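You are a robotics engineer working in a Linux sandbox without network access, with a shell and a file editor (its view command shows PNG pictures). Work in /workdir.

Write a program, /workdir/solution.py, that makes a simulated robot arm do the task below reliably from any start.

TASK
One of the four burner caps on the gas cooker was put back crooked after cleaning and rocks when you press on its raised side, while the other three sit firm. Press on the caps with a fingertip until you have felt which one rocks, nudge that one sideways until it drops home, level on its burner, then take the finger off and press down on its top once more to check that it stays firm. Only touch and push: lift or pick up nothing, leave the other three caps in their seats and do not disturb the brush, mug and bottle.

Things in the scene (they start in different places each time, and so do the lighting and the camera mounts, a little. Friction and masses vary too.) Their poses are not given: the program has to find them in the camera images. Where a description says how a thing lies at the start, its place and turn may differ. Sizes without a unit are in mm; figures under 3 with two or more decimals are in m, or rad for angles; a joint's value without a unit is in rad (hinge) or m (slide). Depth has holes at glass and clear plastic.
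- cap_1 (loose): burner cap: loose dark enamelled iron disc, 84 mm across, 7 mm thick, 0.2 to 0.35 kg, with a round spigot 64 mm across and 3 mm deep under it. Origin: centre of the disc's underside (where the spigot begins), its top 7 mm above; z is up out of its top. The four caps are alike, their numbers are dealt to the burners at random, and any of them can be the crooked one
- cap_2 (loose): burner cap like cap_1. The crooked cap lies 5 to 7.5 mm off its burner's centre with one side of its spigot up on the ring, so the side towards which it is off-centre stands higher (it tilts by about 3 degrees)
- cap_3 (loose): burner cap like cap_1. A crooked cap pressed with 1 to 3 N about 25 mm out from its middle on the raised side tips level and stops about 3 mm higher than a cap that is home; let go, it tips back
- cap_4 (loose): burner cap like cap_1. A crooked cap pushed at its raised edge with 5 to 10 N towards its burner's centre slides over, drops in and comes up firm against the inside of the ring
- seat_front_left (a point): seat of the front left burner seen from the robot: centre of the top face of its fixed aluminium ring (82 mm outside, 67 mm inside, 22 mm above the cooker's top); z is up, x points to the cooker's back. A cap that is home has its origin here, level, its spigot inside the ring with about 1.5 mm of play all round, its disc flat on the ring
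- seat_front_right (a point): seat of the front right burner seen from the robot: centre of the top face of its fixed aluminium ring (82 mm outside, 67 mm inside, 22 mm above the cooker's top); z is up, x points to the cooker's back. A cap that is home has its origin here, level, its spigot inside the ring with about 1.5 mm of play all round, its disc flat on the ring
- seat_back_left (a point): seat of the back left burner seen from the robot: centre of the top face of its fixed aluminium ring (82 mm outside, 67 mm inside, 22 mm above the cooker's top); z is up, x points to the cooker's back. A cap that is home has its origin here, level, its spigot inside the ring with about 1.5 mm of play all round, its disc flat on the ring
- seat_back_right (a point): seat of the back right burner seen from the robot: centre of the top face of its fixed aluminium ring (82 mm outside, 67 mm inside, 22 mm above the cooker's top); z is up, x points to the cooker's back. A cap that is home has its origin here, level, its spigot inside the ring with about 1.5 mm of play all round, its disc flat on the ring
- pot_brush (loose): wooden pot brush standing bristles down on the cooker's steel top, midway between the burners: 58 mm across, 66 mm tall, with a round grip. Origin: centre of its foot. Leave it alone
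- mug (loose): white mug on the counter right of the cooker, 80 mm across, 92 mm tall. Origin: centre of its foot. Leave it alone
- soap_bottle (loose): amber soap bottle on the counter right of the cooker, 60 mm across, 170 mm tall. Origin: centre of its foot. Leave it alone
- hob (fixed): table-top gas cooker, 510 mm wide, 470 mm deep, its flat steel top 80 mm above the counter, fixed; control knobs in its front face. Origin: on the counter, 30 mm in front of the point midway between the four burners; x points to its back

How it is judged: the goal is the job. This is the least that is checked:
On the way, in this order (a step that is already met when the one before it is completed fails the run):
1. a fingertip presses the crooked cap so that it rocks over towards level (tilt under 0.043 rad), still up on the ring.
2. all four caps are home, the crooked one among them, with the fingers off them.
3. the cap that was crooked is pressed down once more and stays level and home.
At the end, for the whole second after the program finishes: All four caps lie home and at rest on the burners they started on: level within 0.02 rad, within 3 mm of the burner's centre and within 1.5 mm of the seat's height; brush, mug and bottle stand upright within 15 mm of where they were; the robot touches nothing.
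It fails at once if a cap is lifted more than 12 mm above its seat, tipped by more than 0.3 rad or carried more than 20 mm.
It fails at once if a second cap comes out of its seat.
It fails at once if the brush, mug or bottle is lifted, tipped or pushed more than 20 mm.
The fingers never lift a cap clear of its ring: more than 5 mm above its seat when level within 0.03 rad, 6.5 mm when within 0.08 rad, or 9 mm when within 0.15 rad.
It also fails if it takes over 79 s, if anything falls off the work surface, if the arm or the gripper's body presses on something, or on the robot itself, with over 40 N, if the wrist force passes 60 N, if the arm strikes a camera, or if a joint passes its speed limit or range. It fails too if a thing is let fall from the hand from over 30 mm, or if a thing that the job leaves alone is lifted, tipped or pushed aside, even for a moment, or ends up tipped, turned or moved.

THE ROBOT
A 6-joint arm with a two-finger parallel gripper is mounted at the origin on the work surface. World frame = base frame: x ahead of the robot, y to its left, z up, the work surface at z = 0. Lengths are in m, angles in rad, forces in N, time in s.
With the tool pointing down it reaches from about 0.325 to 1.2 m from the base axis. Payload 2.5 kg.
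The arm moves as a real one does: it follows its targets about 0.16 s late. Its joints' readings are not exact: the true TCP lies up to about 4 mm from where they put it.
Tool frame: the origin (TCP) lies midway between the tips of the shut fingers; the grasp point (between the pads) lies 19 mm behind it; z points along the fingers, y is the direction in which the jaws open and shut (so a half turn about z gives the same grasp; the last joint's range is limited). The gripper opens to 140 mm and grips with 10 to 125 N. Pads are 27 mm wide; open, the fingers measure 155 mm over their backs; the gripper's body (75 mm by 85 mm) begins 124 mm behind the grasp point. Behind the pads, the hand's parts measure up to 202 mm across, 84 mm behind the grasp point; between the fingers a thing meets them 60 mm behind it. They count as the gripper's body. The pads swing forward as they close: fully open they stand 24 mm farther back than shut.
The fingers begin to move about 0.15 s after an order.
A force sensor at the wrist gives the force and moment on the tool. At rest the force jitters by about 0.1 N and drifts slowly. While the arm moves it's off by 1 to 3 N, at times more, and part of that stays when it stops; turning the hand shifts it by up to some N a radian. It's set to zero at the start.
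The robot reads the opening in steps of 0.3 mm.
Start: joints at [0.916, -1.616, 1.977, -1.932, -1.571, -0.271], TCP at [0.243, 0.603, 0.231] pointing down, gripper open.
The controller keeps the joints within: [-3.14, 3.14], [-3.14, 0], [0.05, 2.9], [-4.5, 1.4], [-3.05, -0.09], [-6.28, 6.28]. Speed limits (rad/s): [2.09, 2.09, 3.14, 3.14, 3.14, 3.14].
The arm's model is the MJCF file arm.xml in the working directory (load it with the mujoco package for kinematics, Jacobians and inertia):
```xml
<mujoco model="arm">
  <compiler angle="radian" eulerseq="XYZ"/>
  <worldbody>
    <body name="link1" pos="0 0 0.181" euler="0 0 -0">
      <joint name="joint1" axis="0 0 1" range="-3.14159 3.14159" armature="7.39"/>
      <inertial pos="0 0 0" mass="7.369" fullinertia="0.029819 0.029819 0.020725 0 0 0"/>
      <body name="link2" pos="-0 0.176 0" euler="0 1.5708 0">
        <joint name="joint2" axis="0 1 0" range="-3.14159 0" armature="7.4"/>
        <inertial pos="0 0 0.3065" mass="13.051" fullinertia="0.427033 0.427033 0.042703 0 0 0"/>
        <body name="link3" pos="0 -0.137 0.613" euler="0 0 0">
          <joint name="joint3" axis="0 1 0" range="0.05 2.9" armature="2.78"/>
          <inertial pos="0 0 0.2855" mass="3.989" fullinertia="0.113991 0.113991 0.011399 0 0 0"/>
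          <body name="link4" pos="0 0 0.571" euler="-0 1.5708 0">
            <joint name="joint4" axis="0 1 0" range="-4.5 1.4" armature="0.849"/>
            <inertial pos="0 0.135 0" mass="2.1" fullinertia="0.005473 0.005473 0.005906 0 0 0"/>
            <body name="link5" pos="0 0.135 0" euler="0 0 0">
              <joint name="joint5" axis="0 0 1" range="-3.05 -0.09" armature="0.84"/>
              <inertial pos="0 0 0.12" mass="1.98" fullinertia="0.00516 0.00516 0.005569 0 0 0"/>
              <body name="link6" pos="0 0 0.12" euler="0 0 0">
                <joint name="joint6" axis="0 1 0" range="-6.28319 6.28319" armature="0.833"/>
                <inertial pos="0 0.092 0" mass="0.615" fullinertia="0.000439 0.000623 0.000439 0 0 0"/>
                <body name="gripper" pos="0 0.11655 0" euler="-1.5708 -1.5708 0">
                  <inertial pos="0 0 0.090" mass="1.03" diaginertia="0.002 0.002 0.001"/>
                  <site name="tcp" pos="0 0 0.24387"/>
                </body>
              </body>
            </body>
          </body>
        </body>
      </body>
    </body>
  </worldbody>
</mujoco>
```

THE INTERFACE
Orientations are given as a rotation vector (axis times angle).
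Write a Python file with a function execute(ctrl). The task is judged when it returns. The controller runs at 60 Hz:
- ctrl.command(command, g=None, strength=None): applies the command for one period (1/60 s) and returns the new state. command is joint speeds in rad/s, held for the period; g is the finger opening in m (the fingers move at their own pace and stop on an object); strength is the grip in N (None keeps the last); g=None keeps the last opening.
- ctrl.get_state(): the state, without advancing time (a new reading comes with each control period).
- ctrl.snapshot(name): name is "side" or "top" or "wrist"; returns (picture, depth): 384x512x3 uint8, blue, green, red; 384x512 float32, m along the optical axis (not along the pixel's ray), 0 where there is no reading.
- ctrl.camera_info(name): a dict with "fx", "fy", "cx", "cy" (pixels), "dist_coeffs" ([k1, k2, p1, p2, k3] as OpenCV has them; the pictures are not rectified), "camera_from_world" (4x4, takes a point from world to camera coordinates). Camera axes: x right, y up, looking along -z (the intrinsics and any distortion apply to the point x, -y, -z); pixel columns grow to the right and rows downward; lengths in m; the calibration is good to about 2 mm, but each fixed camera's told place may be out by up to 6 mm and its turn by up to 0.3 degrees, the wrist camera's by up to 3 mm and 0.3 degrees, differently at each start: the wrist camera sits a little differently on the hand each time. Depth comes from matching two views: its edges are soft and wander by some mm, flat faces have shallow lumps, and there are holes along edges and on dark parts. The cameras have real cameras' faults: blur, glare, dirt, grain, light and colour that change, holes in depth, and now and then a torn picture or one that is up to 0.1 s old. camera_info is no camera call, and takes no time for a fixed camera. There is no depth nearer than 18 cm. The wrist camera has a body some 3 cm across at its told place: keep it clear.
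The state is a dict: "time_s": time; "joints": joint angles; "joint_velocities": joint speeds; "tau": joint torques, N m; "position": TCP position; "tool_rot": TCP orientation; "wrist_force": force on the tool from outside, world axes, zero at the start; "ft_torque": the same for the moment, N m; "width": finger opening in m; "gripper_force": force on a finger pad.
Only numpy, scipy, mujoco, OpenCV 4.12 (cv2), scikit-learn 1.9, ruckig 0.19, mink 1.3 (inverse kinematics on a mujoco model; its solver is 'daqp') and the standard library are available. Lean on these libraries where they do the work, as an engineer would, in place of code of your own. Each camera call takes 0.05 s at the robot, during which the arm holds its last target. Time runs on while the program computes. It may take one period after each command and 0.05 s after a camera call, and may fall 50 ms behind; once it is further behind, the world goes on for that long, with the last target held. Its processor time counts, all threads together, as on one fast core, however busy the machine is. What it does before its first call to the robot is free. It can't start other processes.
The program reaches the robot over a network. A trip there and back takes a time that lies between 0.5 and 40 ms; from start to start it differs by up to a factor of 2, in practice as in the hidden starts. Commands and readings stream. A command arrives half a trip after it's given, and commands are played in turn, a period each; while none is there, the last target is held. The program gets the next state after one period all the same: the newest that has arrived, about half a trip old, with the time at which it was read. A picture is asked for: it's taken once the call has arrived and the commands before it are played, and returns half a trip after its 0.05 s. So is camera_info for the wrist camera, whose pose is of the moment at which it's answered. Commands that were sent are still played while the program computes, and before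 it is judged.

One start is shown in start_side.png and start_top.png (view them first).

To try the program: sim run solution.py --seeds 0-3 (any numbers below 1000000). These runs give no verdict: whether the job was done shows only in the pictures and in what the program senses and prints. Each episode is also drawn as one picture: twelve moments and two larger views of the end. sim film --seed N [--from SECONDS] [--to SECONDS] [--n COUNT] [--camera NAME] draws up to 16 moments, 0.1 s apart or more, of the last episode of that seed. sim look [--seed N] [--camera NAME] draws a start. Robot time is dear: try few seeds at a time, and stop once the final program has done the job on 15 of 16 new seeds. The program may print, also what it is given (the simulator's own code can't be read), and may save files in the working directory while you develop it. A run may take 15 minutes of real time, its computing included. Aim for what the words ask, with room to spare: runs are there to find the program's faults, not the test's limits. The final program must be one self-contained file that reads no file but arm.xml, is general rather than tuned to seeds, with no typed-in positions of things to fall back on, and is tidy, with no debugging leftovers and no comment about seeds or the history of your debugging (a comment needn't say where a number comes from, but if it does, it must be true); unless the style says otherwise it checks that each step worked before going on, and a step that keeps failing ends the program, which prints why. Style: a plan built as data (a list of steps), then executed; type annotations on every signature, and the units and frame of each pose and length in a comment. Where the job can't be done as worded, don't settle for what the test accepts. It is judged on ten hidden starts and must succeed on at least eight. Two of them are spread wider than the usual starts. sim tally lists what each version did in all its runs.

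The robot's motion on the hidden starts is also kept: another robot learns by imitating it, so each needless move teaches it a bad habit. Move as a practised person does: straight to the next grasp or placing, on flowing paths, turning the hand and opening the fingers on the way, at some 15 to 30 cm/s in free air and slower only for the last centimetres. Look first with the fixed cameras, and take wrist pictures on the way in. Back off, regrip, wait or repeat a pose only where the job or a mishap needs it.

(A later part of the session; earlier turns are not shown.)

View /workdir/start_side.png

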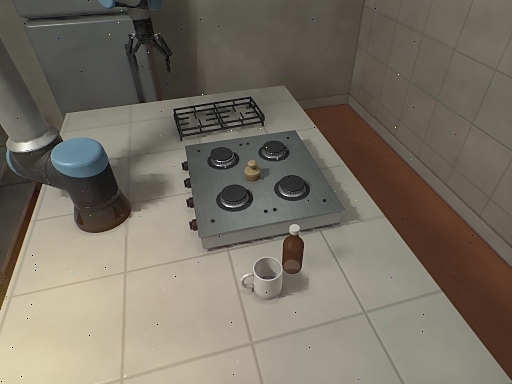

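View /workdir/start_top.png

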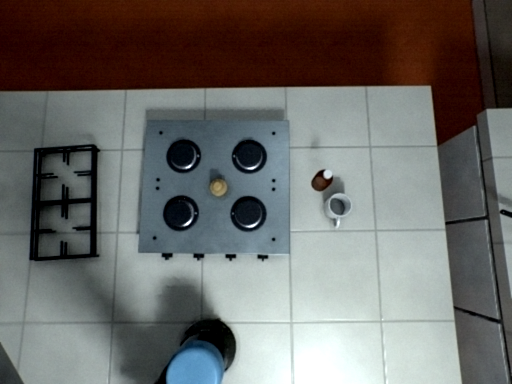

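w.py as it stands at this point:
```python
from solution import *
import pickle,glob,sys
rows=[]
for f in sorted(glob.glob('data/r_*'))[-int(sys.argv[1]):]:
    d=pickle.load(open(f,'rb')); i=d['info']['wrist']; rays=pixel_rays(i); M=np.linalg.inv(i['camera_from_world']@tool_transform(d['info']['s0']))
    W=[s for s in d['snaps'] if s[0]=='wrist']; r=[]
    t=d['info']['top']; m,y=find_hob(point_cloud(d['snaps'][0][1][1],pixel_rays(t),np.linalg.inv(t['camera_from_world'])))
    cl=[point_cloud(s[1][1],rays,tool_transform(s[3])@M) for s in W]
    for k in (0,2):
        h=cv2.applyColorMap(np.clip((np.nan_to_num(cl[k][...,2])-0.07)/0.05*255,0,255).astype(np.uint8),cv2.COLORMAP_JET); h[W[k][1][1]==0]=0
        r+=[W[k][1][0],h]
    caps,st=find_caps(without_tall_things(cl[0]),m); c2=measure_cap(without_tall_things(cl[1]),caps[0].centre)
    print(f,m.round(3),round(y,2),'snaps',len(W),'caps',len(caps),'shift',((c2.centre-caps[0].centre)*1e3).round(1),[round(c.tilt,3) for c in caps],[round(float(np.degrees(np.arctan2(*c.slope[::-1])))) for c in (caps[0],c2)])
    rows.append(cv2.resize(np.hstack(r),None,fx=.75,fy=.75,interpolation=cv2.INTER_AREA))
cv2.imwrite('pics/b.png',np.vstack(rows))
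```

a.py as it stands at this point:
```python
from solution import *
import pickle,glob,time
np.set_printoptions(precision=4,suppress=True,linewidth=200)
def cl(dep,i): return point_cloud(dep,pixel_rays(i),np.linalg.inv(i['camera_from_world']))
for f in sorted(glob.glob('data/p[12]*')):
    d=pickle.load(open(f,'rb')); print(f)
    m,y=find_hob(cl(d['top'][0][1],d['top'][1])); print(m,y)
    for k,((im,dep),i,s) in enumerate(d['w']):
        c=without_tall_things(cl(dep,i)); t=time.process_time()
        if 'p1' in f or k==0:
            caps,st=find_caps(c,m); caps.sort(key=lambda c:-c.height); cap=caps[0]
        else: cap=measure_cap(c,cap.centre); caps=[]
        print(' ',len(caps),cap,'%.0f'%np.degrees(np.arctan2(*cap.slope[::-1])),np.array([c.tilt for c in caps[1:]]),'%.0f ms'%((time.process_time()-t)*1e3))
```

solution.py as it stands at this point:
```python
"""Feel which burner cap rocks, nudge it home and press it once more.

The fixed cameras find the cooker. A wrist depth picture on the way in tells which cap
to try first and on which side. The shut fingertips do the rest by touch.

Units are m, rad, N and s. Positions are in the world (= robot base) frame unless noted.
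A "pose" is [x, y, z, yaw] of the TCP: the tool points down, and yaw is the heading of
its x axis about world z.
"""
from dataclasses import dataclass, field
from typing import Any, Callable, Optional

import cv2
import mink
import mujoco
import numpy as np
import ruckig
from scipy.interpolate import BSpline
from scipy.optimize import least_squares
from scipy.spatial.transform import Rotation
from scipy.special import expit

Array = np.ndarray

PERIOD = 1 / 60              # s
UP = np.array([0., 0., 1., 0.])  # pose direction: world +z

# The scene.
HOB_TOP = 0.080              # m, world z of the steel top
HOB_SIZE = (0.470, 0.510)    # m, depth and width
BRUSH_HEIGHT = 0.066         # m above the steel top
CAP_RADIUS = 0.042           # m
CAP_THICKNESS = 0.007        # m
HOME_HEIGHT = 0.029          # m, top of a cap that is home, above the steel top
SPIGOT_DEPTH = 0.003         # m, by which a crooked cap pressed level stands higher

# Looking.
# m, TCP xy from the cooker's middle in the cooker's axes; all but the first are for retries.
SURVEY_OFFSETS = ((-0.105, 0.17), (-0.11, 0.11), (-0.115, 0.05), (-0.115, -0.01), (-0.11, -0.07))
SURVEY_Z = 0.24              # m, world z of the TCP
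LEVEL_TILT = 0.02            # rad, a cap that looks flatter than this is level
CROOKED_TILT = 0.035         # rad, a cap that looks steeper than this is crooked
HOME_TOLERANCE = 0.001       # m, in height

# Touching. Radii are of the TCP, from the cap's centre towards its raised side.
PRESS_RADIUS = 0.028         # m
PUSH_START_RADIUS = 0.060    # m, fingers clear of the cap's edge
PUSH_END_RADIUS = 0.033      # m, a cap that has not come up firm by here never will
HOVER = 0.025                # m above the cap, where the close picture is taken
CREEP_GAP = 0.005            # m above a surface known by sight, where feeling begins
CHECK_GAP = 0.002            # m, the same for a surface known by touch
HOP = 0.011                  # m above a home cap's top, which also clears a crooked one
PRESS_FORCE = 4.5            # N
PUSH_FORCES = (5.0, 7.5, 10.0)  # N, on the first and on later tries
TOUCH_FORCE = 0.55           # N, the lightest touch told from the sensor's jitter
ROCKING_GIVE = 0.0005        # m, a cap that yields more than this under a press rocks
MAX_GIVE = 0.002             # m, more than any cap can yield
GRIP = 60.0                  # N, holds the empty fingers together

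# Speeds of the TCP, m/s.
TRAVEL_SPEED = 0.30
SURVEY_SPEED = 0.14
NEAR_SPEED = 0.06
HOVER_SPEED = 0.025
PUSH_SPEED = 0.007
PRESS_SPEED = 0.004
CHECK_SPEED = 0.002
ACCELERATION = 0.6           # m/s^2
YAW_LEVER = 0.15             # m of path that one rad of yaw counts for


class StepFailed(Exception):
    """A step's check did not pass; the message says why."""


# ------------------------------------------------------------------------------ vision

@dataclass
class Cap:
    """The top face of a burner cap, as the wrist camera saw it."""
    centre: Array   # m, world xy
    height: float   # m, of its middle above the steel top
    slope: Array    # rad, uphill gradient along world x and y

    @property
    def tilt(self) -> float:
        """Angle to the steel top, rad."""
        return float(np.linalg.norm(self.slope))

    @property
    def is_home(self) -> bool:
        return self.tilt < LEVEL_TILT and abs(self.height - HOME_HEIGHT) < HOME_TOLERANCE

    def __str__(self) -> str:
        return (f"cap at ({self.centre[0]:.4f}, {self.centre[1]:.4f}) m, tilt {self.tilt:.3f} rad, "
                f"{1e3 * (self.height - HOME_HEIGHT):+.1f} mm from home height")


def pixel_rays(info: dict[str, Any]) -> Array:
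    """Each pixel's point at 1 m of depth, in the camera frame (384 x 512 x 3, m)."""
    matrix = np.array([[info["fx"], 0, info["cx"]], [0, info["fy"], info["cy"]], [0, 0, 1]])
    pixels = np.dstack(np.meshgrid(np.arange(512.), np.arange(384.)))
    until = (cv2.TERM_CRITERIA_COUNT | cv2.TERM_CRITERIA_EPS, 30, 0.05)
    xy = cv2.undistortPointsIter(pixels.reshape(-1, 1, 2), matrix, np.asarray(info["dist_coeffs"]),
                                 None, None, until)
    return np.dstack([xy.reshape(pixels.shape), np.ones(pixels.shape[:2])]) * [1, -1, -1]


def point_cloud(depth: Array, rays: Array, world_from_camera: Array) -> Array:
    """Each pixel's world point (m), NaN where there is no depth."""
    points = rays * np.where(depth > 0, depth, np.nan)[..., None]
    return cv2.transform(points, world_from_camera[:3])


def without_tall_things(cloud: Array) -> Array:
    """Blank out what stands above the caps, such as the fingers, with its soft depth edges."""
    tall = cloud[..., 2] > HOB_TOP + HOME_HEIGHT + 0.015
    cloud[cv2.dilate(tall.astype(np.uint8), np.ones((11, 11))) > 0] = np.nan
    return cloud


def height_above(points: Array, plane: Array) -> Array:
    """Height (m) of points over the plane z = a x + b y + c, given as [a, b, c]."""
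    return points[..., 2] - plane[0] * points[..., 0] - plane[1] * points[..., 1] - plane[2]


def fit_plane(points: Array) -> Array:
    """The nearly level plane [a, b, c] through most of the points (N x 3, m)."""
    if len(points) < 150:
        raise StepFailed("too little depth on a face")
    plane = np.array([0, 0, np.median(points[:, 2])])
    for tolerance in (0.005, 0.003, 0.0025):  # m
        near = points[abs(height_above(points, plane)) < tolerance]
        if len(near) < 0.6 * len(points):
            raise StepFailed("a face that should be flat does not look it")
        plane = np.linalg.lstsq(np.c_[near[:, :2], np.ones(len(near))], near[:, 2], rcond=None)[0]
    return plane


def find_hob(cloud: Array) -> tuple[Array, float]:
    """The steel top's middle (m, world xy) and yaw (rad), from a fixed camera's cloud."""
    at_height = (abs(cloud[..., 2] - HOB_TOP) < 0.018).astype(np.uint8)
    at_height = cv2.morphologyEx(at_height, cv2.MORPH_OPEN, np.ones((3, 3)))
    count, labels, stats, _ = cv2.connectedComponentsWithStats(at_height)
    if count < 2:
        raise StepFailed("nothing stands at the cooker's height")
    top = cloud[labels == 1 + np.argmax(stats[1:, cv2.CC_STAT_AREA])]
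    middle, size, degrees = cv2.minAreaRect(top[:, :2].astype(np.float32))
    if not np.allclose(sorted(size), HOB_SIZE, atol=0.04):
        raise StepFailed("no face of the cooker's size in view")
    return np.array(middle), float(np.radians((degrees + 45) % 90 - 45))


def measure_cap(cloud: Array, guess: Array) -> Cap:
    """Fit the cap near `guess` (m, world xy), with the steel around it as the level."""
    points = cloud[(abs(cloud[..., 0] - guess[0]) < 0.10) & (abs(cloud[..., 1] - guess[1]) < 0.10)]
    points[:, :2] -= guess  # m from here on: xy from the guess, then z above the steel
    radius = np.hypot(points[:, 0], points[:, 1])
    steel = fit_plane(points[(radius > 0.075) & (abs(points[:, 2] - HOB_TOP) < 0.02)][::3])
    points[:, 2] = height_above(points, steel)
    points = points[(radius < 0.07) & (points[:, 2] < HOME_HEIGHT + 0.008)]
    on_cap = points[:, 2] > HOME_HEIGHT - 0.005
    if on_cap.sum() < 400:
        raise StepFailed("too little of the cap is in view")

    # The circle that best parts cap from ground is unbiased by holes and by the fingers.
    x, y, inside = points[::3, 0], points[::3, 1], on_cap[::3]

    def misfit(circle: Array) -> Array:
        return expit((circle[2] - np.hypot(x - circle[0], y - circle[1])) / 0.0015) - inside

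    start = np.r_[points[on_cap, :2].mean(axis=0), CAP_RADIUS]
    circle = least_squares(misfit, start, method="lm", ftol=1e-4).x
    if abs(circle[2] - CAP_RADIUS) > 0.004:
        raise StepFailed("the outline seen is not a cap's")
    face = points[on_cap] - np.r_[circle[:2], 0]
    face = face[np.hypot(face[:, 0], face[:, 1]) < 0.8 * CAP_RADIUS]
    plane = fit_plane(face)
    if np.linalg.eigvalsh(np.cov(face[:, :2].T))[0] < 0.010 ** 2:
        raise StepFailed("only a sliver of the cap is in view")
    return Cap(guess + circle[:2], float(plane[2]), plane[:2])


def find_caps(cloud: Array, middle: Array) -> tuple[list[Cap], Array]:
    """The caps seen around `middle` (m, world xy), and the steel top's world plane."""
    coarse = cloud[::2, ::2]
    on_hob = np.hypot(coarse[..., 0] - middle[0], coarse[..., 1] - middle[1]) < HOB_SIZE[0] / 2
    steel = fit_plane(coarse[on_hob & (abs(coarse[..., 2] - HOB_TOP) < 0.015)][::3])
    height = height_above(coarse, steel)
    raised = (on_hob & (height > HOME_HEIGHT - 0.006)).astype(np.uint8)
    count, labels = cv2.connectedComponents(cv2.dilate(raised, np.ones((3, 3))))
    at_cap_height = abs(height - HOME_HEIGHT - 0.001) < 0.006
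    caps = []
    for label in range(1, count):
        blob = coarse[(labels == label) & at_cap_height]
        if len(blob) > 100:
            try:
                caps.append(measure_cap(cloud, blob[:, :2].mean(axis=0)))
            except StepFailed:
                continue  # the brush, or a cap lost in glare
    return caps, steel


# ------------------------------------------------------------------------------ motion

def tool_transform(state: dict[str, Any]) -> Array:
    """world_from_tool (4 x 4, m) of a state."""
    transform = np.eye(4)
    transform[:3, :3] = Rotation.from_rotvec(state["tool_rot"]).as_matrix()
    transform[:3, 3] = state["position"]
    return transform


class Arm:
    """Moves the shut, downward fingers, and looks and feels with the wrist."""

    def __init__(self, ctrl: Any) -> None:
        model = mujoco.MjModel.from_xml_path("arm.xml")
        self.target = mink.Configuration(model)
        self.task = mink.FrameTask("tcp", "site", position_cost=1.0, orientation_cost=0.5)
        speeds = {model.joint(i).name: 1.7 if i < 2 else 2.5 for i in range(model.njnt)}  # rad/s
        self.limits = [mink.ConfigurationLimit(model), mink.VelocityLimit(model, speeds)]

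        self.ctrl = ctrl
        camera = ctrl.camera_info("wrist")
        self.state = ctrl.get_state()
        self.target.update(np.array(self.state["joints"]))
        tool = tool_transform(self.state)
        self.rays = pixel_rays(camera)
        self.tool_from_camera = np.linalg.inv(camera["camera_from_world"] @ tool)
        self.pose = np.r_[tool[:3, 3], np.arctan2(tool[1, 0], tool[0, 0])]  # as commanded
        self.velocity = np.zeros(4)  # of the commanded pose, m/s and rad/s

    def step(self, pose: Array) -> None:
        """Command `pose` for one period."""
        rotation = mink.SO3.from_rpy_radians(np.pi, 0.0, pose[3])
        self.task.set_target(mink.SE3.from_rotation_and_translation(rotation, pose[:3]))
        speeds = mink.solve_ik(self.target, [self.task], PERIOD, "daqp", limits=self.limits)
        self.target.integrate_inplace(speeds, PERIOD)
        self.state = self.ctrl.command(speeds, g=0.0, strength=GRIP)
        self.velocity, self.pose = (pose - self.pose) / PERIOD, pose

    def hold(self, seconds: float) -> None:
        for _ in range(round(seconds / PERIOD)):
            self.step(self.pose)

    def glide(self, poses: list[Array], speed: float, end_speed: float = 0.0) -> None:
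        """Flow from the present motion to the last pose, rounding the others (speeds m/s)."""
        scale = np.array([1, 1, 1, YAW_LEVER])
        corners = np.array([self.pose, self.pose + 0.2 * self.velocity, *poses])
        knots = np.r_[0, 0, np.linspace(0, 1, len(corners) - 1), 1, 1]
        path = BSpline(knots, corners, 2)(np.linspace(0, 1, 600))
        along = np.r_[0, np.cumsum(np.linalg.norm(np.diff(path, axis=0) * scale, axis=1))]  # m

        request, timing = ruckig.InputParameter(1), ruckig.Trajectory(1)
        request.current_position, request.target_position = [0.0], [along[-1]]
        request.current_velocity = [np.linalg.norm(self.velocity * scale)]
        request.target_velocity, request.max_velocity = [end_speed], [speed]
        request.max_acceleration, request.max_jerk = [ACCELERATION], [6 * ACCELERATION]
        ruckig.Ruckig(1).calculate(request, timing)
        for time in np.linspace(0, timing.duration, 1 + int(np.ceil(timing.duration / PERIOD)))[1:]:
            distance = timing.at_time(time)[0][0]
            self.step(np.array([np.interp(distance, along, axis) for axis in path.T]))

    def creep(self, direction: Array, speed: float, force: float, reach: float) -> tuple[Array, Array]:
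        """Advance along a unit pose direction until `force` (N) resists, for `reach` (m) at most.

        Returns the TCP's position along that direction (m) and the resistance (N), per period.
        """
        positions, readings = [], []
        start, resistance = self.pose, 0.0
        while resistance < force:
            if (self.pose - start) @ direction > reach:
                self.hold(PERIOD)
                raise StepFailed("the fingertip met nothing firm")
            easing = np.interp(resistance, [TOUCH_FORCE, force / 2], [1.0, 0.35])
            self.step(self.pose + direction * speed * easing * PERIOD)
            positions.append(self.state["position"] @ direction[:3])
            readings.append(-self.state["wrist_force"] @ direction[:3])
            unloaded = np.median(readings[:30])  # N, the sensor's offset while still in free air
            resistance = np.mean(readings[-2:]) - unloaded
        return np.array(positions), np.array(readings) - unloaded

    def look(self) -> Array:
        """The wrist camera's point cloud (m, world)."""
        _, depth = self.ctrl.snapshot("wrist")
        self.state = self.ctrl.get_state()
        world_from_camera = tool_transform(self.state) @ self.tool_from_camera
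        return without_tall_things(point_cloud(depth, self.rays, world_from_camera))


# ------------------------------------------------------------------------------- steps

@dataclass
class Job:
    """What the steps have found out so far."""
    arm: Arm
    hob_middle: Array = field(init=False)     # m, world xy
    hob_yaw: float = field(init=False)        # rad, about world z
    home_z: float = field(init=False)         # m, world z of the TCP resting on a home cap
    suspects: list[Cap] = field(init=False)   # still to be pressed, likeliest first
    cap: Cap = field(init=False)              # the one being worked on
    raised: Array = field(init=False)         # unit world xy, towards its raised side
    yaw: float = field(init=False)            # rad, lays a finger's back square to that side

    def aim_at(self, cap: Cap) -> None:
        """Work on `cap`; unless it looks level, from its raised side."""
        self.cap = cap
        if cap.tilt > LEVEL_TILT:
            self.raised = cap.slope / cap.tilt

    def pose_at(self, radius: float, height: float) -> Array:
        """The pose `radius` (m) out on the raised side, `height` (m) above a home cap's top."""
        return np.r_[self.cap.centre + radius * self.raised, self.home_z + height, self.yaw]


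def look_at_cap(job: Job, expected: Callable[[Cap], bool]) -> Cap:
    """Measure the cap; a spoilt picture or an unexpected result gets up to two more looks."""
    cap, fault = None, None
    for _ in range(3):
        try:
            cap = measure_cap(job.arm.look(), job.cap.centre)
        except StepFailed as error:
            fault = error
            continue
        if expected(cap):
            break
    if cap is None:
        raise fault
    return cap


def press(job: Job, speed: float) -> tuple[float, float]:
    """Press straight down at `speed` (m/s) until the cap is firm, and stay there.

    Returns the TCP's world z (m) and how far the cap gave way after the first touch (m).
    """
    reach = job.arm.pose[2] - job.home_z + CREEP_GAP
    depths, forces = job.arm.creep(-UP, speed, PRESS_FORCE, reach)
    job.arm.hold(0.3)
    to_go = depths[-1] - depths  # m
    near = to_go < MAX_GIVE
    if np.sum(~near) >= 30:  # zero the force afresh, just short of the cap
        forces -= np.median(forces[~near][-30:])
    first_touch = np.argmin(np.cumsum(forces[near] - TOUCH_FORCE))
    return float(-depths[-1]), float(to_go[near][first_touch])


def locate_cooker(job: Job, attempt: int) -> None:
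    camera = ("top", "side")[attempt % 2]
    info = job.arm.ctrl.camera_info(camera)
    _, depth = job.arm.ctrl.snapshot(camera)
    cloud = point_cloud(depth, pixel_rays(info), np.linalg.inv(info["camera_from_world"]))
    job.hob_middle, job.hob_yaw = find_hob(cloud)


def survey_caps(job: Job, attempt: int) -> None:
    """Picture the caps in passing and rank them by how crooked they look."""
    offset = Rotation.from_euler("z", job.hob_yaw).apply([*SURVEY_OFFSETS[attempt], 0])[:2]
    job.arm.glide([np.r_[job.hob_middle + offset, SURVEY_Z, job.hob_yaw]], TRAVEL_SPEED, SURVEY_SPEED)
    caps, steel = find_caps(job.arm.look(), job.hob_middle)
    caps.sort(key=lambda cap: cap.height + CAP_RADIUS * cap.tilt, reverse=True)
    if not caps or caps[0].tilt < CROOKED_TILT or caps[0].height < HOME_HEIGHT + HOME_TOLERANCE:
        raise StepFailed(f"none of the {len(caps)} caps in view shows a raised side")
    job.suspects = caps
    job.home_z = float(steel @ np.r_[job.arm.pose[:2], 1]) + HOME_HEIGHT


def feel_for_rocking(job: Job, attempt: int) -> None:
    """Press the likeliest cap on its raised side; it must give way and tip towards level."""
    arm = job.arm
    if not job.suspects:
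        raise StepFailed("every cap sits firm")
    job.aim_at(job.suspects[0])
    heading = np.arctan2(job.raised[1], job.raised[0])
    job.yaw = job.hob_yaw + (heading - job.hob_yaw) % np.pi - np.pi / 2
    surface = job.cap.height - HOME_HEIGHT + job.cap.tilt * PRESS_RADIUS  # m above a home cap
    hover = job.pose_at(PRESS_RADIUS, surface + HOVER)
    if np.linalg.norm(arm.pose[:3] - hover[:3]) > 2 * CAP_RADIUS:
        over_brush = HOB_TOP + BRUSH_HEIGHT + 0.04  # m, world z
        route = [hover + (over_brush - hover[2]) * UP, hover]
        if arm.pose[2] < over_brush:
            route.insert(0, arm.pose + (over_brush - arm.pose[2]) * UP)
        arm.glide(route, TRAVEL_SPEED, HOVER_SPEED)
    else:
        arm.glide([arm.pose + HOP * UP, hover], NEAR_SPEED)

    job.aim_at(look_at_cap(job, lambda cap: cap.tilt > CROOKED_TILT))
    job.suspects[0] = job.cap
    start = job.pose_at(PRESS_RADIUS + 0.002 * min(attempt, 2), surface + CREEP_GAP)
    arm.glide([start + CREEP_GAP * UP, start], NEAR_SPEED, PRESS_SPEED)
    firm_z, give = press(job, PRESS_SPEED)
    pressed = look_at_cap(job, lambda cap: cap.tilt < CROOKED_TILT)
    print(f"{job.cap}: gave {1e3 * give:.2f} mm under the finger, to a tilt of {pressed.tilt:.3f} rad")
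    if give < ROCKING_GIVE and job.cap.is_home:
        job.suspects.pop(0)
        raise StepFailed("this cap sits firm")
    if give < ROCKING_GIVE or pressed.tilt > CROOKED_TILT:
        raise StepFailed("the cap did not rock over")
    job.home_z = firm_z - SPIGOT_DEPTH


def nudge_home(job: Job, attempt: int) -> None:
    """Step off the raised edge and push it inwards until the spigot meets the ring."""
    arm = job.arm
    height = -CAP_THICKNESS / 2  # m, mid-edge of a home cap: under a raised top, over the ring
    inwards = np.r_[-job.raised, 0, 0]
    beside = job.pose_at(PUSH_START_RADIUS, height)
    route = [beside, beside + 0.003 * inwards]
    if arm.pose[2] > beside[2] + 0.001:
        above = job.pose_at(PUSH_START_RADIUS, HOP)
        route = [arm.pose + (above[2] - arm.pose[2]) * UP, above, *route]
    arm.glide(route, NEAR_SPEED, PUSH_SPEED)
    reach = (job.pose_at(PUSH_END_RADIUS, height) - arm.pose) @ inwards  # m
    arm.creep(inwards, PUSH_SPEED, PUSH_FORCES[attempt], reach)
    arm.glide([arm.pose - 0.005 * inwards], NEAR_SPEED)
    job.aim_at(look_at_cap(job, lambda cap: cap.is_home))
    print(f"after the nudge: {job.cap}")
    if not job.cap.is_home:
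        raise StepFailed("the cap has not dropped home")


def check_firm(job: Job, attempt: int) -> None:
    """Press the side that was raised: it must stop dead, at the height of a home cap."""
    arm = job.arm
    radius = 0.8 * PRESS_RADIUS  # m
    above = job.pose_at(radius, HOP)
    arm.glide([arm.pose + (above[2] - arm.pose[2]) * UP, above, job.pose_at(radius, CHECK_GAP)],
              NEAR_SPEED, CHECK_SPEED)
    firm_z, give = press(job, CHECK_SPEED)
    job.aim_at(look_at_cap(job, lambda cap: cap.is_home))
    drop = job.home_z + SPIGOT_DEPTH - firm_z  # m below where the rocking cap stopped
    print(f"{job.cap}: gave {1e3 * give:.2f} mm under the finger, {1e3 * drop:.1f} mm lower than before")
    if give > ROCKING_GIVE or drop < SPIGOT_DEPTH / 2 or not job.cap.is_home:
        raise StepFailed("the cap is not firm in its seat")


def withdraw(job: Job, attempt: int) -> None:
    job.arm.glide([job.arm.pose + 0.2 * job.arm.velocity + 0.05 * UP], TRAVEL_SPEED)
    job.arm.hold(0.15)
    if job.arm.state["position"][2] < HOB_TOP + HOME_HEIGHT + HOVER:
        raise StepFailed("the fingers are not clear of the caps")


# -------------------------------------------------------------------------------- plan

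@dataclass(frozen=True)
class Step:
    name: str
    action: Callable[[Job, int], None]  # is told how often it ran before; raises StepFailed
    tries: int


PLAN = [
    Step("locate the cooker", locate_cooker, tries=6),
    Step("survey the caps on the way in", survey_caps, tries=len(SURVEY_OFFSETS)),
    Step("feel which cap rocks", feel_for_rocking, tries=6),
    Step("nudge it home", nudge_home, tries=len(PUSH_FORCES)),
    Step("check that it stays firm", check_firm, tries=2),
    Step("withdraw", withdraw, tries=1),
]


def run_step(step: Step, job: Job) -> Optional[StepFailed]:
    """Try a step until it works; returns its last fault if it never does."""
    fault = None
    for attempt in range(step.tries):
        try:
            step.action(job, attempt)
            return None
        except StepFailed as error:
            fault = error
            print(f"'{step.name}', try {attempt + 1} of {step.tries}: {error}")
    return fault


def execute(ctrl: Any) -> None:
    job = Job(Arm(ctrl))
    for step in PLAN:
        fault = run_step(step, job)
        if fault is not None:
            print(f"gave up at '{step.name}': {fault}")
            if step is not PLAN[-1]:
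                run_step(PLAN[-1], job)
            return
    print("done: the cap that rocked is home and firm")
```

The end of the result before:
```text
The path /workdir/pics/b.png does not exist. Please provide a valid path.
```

```bash
cd /workdir; sed -i 's/,m); c2=/,m); caps.sort(key=lambda c:-c.tilt); print([round(W[0][k]["time_s"],3) for k in (2,3)],((W[0][3]["position"]-W[0][2]["position"])*1e3).round(1)); c2=/' w.py; python w.py 6
cat > a.py <<'E'
import solution
from solution import *
import pickle,glob
oe=np.linalg.eigvalsh
def e(x):
    r=oe(x); print('%.1f'%(r[0]**.5*1e3),end=' '); return r+1
np.linalg.eigvalsh=e
for f in sorted(glob.glob('data/r_*')):
    d=pickle.load(open(f,'rb')); i=d['info']['wrist']; rays=pixel_rays(i); M=np.linalg.inv(i['camera_from_world']@tool_transform(d['info']['s0']))
    W=[s for s in d['snaps'] if s[0]=='wrist']
    t=d['info']['top']; m,y=find_hob(point_cloud(d['snaps'][0][1][1],pixel_rays(t),np.linalg.inv(t['camera_from_world'])))
    cl=[without_tall_things(point_cloud(s[1][1],rays,tool_transform(s[3])@M)) for s in W]
    caps,st=find_caps(cl[0],m); c=max(caps,key=lambda c:c.tilt); u=c.slope/c.tilt; print('|',end='')
    for x in cl[1:]: c=measure_cap(x,c.centre); print('(%.0f %.0f)'%(c.slope@u*1e3,c.slope@[-u[1],u[0]]*1e3),end=' ')
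    print()
E
python a.py
```

View /workdir/pics/b.png

```text
[1.967, 2.017] [ 4.2 -6.7  0.2]
data/r_188673636.pkl [0.551 0.094] -0.06 snaps 5 caps 4 shift [-2.8 14.5] [0.052, 0.006, 0.002, 0.001] [-162, -171]
[2.383, 2.433] [ 3.2 -7.6  0.1]
data/r_188674645.pkl [ 0.551 -0.043] -0.03 snaps 6 caps 4 shift [-0.2  7.8] [0.057, 0.004, 0.004, 0.004] [-35, -26]
[2.167, 2.217] [ 3.5 -7.3  0.1]
data/r_188674885.pkl [0.543 0.012] -0.06 snaps 5 caps 4 shift [4.9 5.2] [0.049, 0.006, 0.005, 0.003] [154, 162]
[2.383, 2.433] [ 3.5 -7.3  0.1]
data/r_188681741.pkl [ 0.553 -0.037] -0.11 snaps 9 caps 4 shift [ 4.9 16. ] [0.056, 0.006, 0.003, 0.002] [51, 40]
[2.083, 2.133] [ 2.9 -7.6  0.2]
data/r_188698377.pkl [0.521 0.03 ] 0.06 snaps 5 caps 4 shift [-2.8 20.4] [0.059, 0.009, 0.008, 0.002] [83, 90]
[2.083, 2.133] [ 4.1 -7.   0.2]
data/r_188699111.pkl [0.585 0.061] 0.06 snaps 5 caps 4 shift [7.7 9.8] [0.05, 0.006, 0.004, 0.002] [49, 55]
16.8 16.5 16.8 16.6 |13.9 (59 -4) 11.8 (3 -5) 15.4 (-1 -2) 11.1 (4 -9) 
16.8 16.5 16.8 16.5 |14.7 (56 1) 10.9 (11 -6) 14.3 (1 -3) 10.3 (7 -9) 
16.7 16.4 16.8 16.8 |15.5 (58 1) 10.8 (16 -7) 14.3 (0 -1) 10.4 (6 -8) 
16.8 16.5 16.8 16.7 |14.4 (56 1) 11.3 (8 -6) 14.8 (1 -2) 10.8 (5 -6) 
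16.7 16.5 16.7 16.7 |10.3 (65 -9) 11.3 (16 -8) 15.3 (-0 -1) 10.7 (8 -10) 
16.7 16.4 16.7 16.6 |14.8 (58 9) 10.4 (9 -8) 13.0 (1 -5) 9.9 (8 -6) 10.1 (7 -10) 
16.7 16.6 16.8 16.7 |13.6 (59 8) 11.7 (19 10) 14.7 (2 3) 10.9 (8 8) 
16.7 16.3 16.8 16.6 |11.6 (53 -11) 9.4 (12 12) 9.1 (13 11) 8.9 (11 12) 11.3 (61 -9) 11.1 (8 3) 13.4 (1 3) 10.4 (9 10) 
16.8 16.5 16.7 16.8 |12.0 (57 7) 11.2 (11 8) 14.4 (1 0) 10.5 (3 6) 
16.7 16.3 16.7 16.6 |12.2 (58 5) 11.2 (9 6) 14.6 (0 2) 11.3 (5 9)
```

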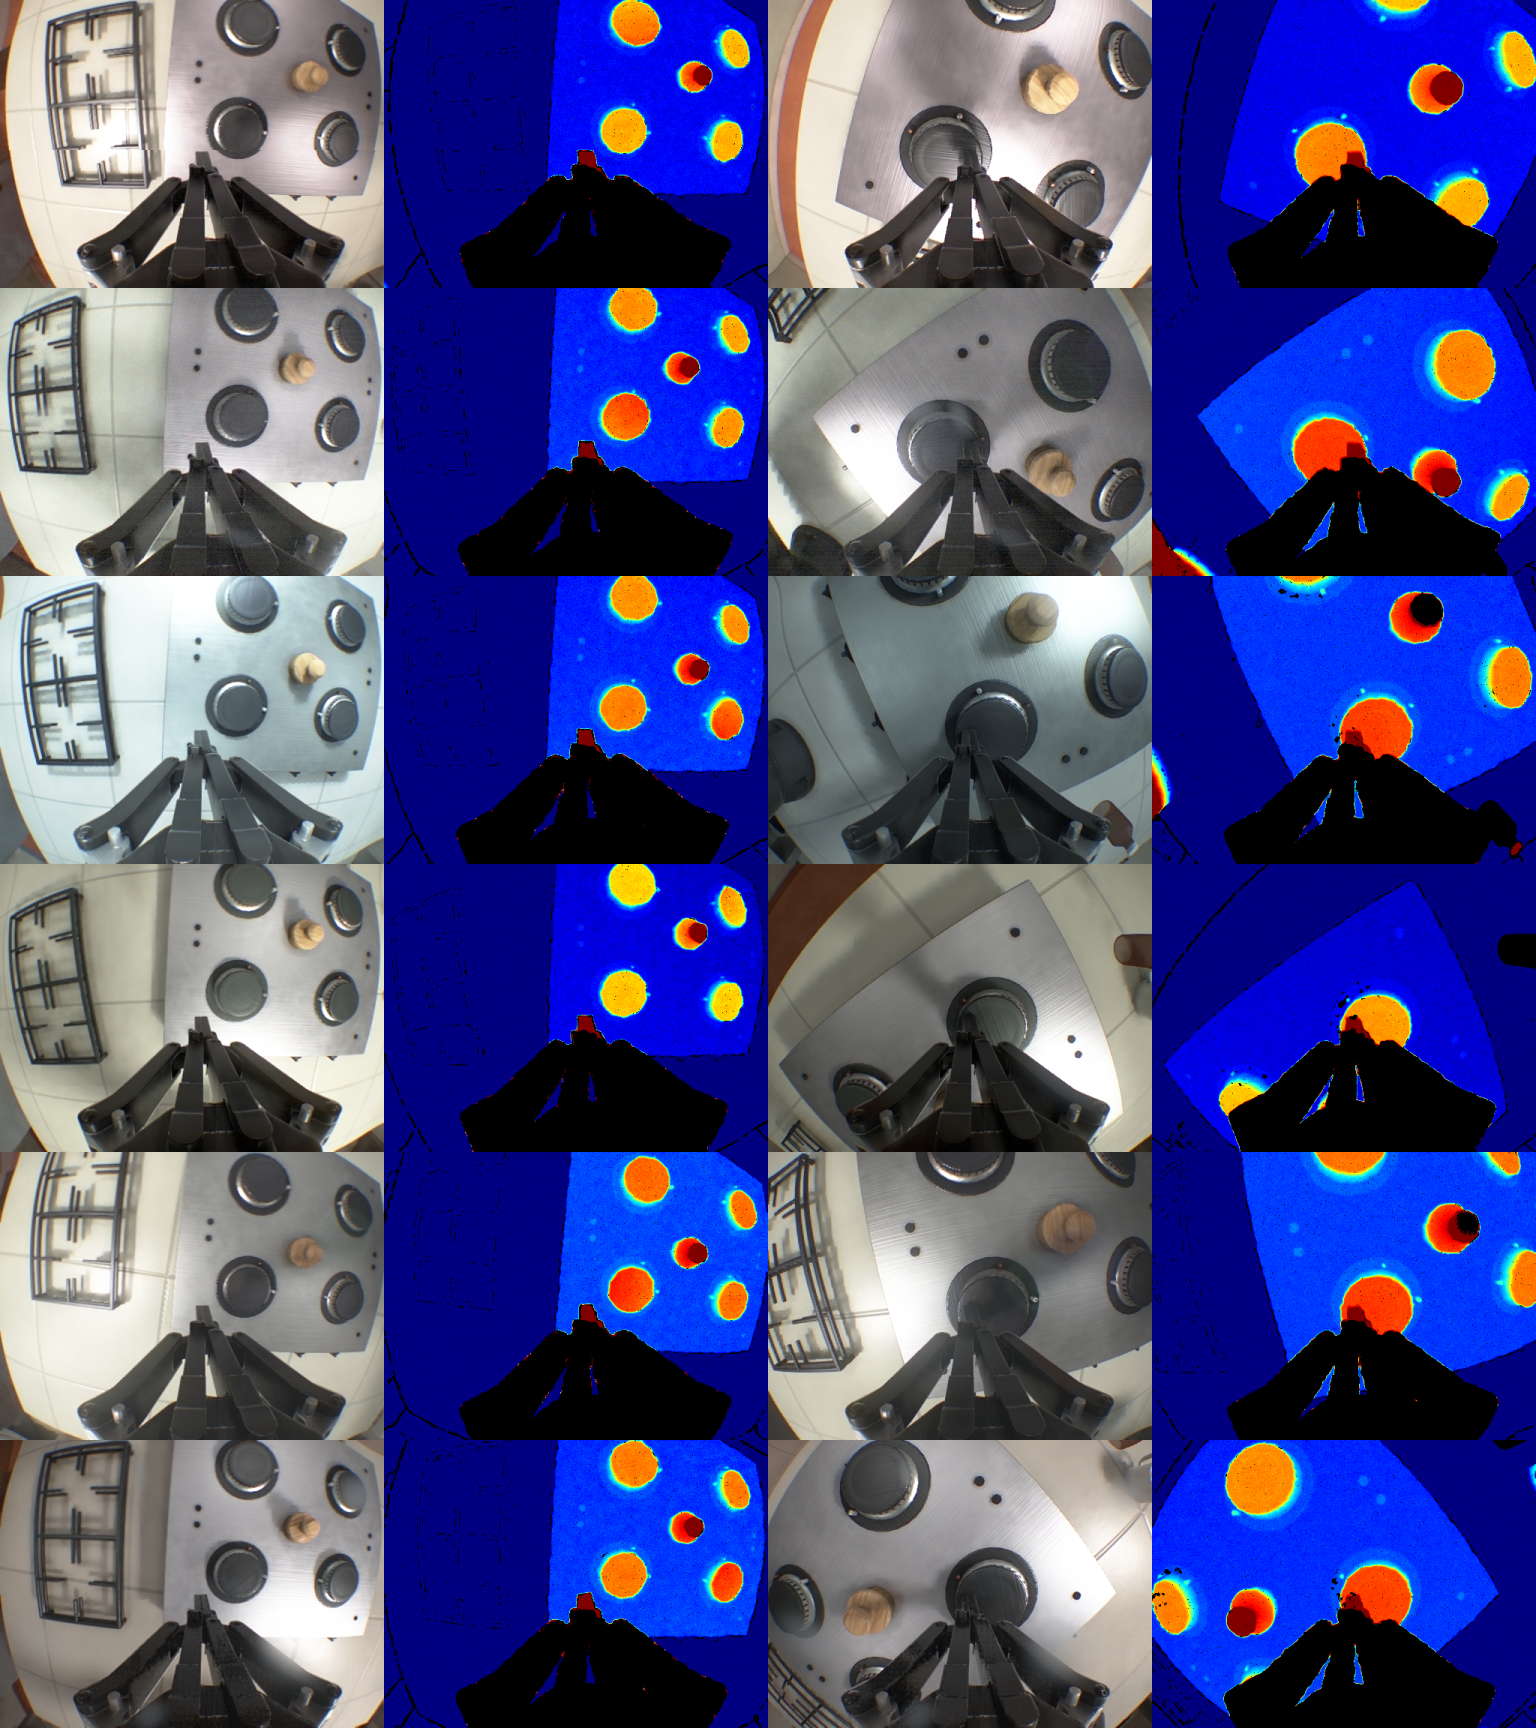

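```bash
cd /workdir; python - <<'E'
s=open('solution.py').read()
def rep(a,b):
    global s
    assert s.count(a)==1,a
    s=s.replace(a,b)
rep('''    cloud[cv2.dilate(tall.astype(np.uint8), np.ones((11, 11))) > 0] = np.nan
''','''    too_near = cv2.morphologyEx(np.isnan(cloud[..., 2]).astype(np.uint8), cv2.MORPH_OPEN, np.ones((13, 13)))
    cloud[cv2.dilate(tall | too_near, np.ones((9, 9))) > 0] = np.nan
''')
rep('< 0.010 ** 2:','< 0.007 ** 2:  # m^2')
open('solution.py','w').write(s)
E
python a.py
cat > b.py <<'E'
from solution import *
import pickle,glob
np.set_printoptions(precision=1,suppress=True,linewidth=200)
for f in sorted(glob.glob('data/r_*')):
    d=pickle.load(open(f,'rb')); i=d['info']['wrist']; rays=pixel_rays(i); M=np.linalg.inv(i['camera_from_world']@tool_transform(d['info']['s0']))
    W=[s for s in d['snaps'] if s[0]=='wrist']
    t=d['info']['top']; m,y=find_hob(point_cloud(d['snaps'][0][1][1],pixel_rays(t),np.linalg.inv(t['camera_from_world'])))
    for k in (2,3):
        cl=[without_tall_things(point_cloud(s[1][1],rays,tool_transform(s[k])@M)) for s in W]
        caps,st=find_caps(cl[0],m); c=max(caps,key=lambda c:c.tilt); h=measure_cap(cl[1],c.centre); p=measure_cap(cl[2],h.centre)
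        print('before' if k==2 else 'after','survey',(c.centre-p.centre)*1e3,'hover',(h.centre-p.centre)*1e3,end='   ')
    print('dt %.3f'%(W[0][3]['time_s']-W[0][2]['time_s']),'hover move',(W[1][3]['position']-W[1][2]['position'])*1e3)
E
python b.py
```

```text
16.8 16.5 16.8 16.6 |14.3 (58 -2) 12.0 (3 -5) 15.5 (-0 -1) 11.5 (4 -7) 
16.8 16.5 16.8 16.5 |14.9 (56 1) 11.2 (11 -7) 14.5 (1 -3) 10.4 (7 -9) 
16.7 16.3 16.8 16.8 |15.7 (57 1) 11.0 (17 -7) 14.4 (0 -1) 10.8 (6 -8) 
16.8 16.5 16.8 16.7 |14.7 (56 1) 11.7 (7 -6) 15.0 (1 -1) 11.2 (6 -7) 
16.7 16.6 16.7 16.7 |10.8 (64 -9) 11.5 (16 -8) 15.2 (-0 0) 10.9 (8 -9) 
16.7 16.4 16.7 16.6 |15.1 (58 9) 10.7 (9 -8) 13.4 (0 -4) 10.3 (9 -7) 10.4 (8 -10) 
16.7 16.6 16.8 16.7 |13.9 (59 8) 11.7 (19 9) 15.0 (1 3) 11.2 (8 8) 
16.7 16.2 16.7 16.6 |11.7 (54 -11) 9.2 (13 11) 9.3 (13 10) 9.1 (11 13) 11.6 (60 -11) 11.2 (8 3) 13.6 (1 3) 10.4 (9 9) 
16.8 16.5 16.7 16.8 |12.3 (57 8) 11.2 (11 7) 14.7 (1 0) 11.0 (3 5) 
16.7 16.4 16.7 16.6 |12.6 (58 5) 11.5 (10 6) 14.3 (0 3) 11.4 (6 9) 
before survey [-1.8 -3.8] hover [ 0.  -0.5]   after survey [  1.  -10.6] hover [ 0.2 -1. ]   dt 0.050 hover move [-0.2 -0.3 -3. ]
before survey [-2.1  0.9] hover [0.8 0.2]   after survey [-5.8 -7. ] hover [ 0.7 -0.7]   dt 0.050 hover move [-0.  -1.  -2.8]
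before survey [-0.5 -1.9] hover [ 0.6 -0.2]   after survey [ -3.  -14.1] hover [ 1.4 -1.1]   dt 0.050 hover move [ 0.6 -0.8 -2.8]
before survey [-0.8  2.8] hover [0.3 0.3]   after survey [ 0.3 -5.2] hover [0.3 0.2]   dt 0.050 hover move [-0.  -0.2 -2.9]
before survey [ 1.8 -3.7] hover [ 0.  -0.5]   after survey [  3.6 -15.5] hover [ 0.9 -1.1]   dt 0.050 hover move [ 0.5 -0.2 -2.9]
before survey [-0.6  0.6] hover [1.  0.4]   after survey [ 1.1 -7.3] hover [0.9 0.6]   dt 0.050 hover move [ 0.1 -0.2 -3. ]
before survey [-1.9  2.2] hover [0.1 1.1]   after survey [-4.9 -4.9] hover [0.1 0.4]   dt 0.050 hover move [-0.2 -0.8 -2.8]
before survey [-1.  -5.1] hover [0.2 0.8]   after survey [ -4.  -16.6] hover [ 0.6 -0. ]   dt 0.050 hover move [ 0.5 -0.7 -2.8]
before survey [  3.  -12.2] hover [1.1 0.6]   after survey [  3.9 -19.9] hover [0.5 0.7]   dt 0.050 hover move [-0.1 -0.1 -3. ]
before survey [-5.  -3.5] hover [ 0.7 -0.3]   after survey [ -7.6 -10.9] hover [ 0.2 -0.8]   dt 0.050 hover move [ 0.  -0.8 -2.9]
```

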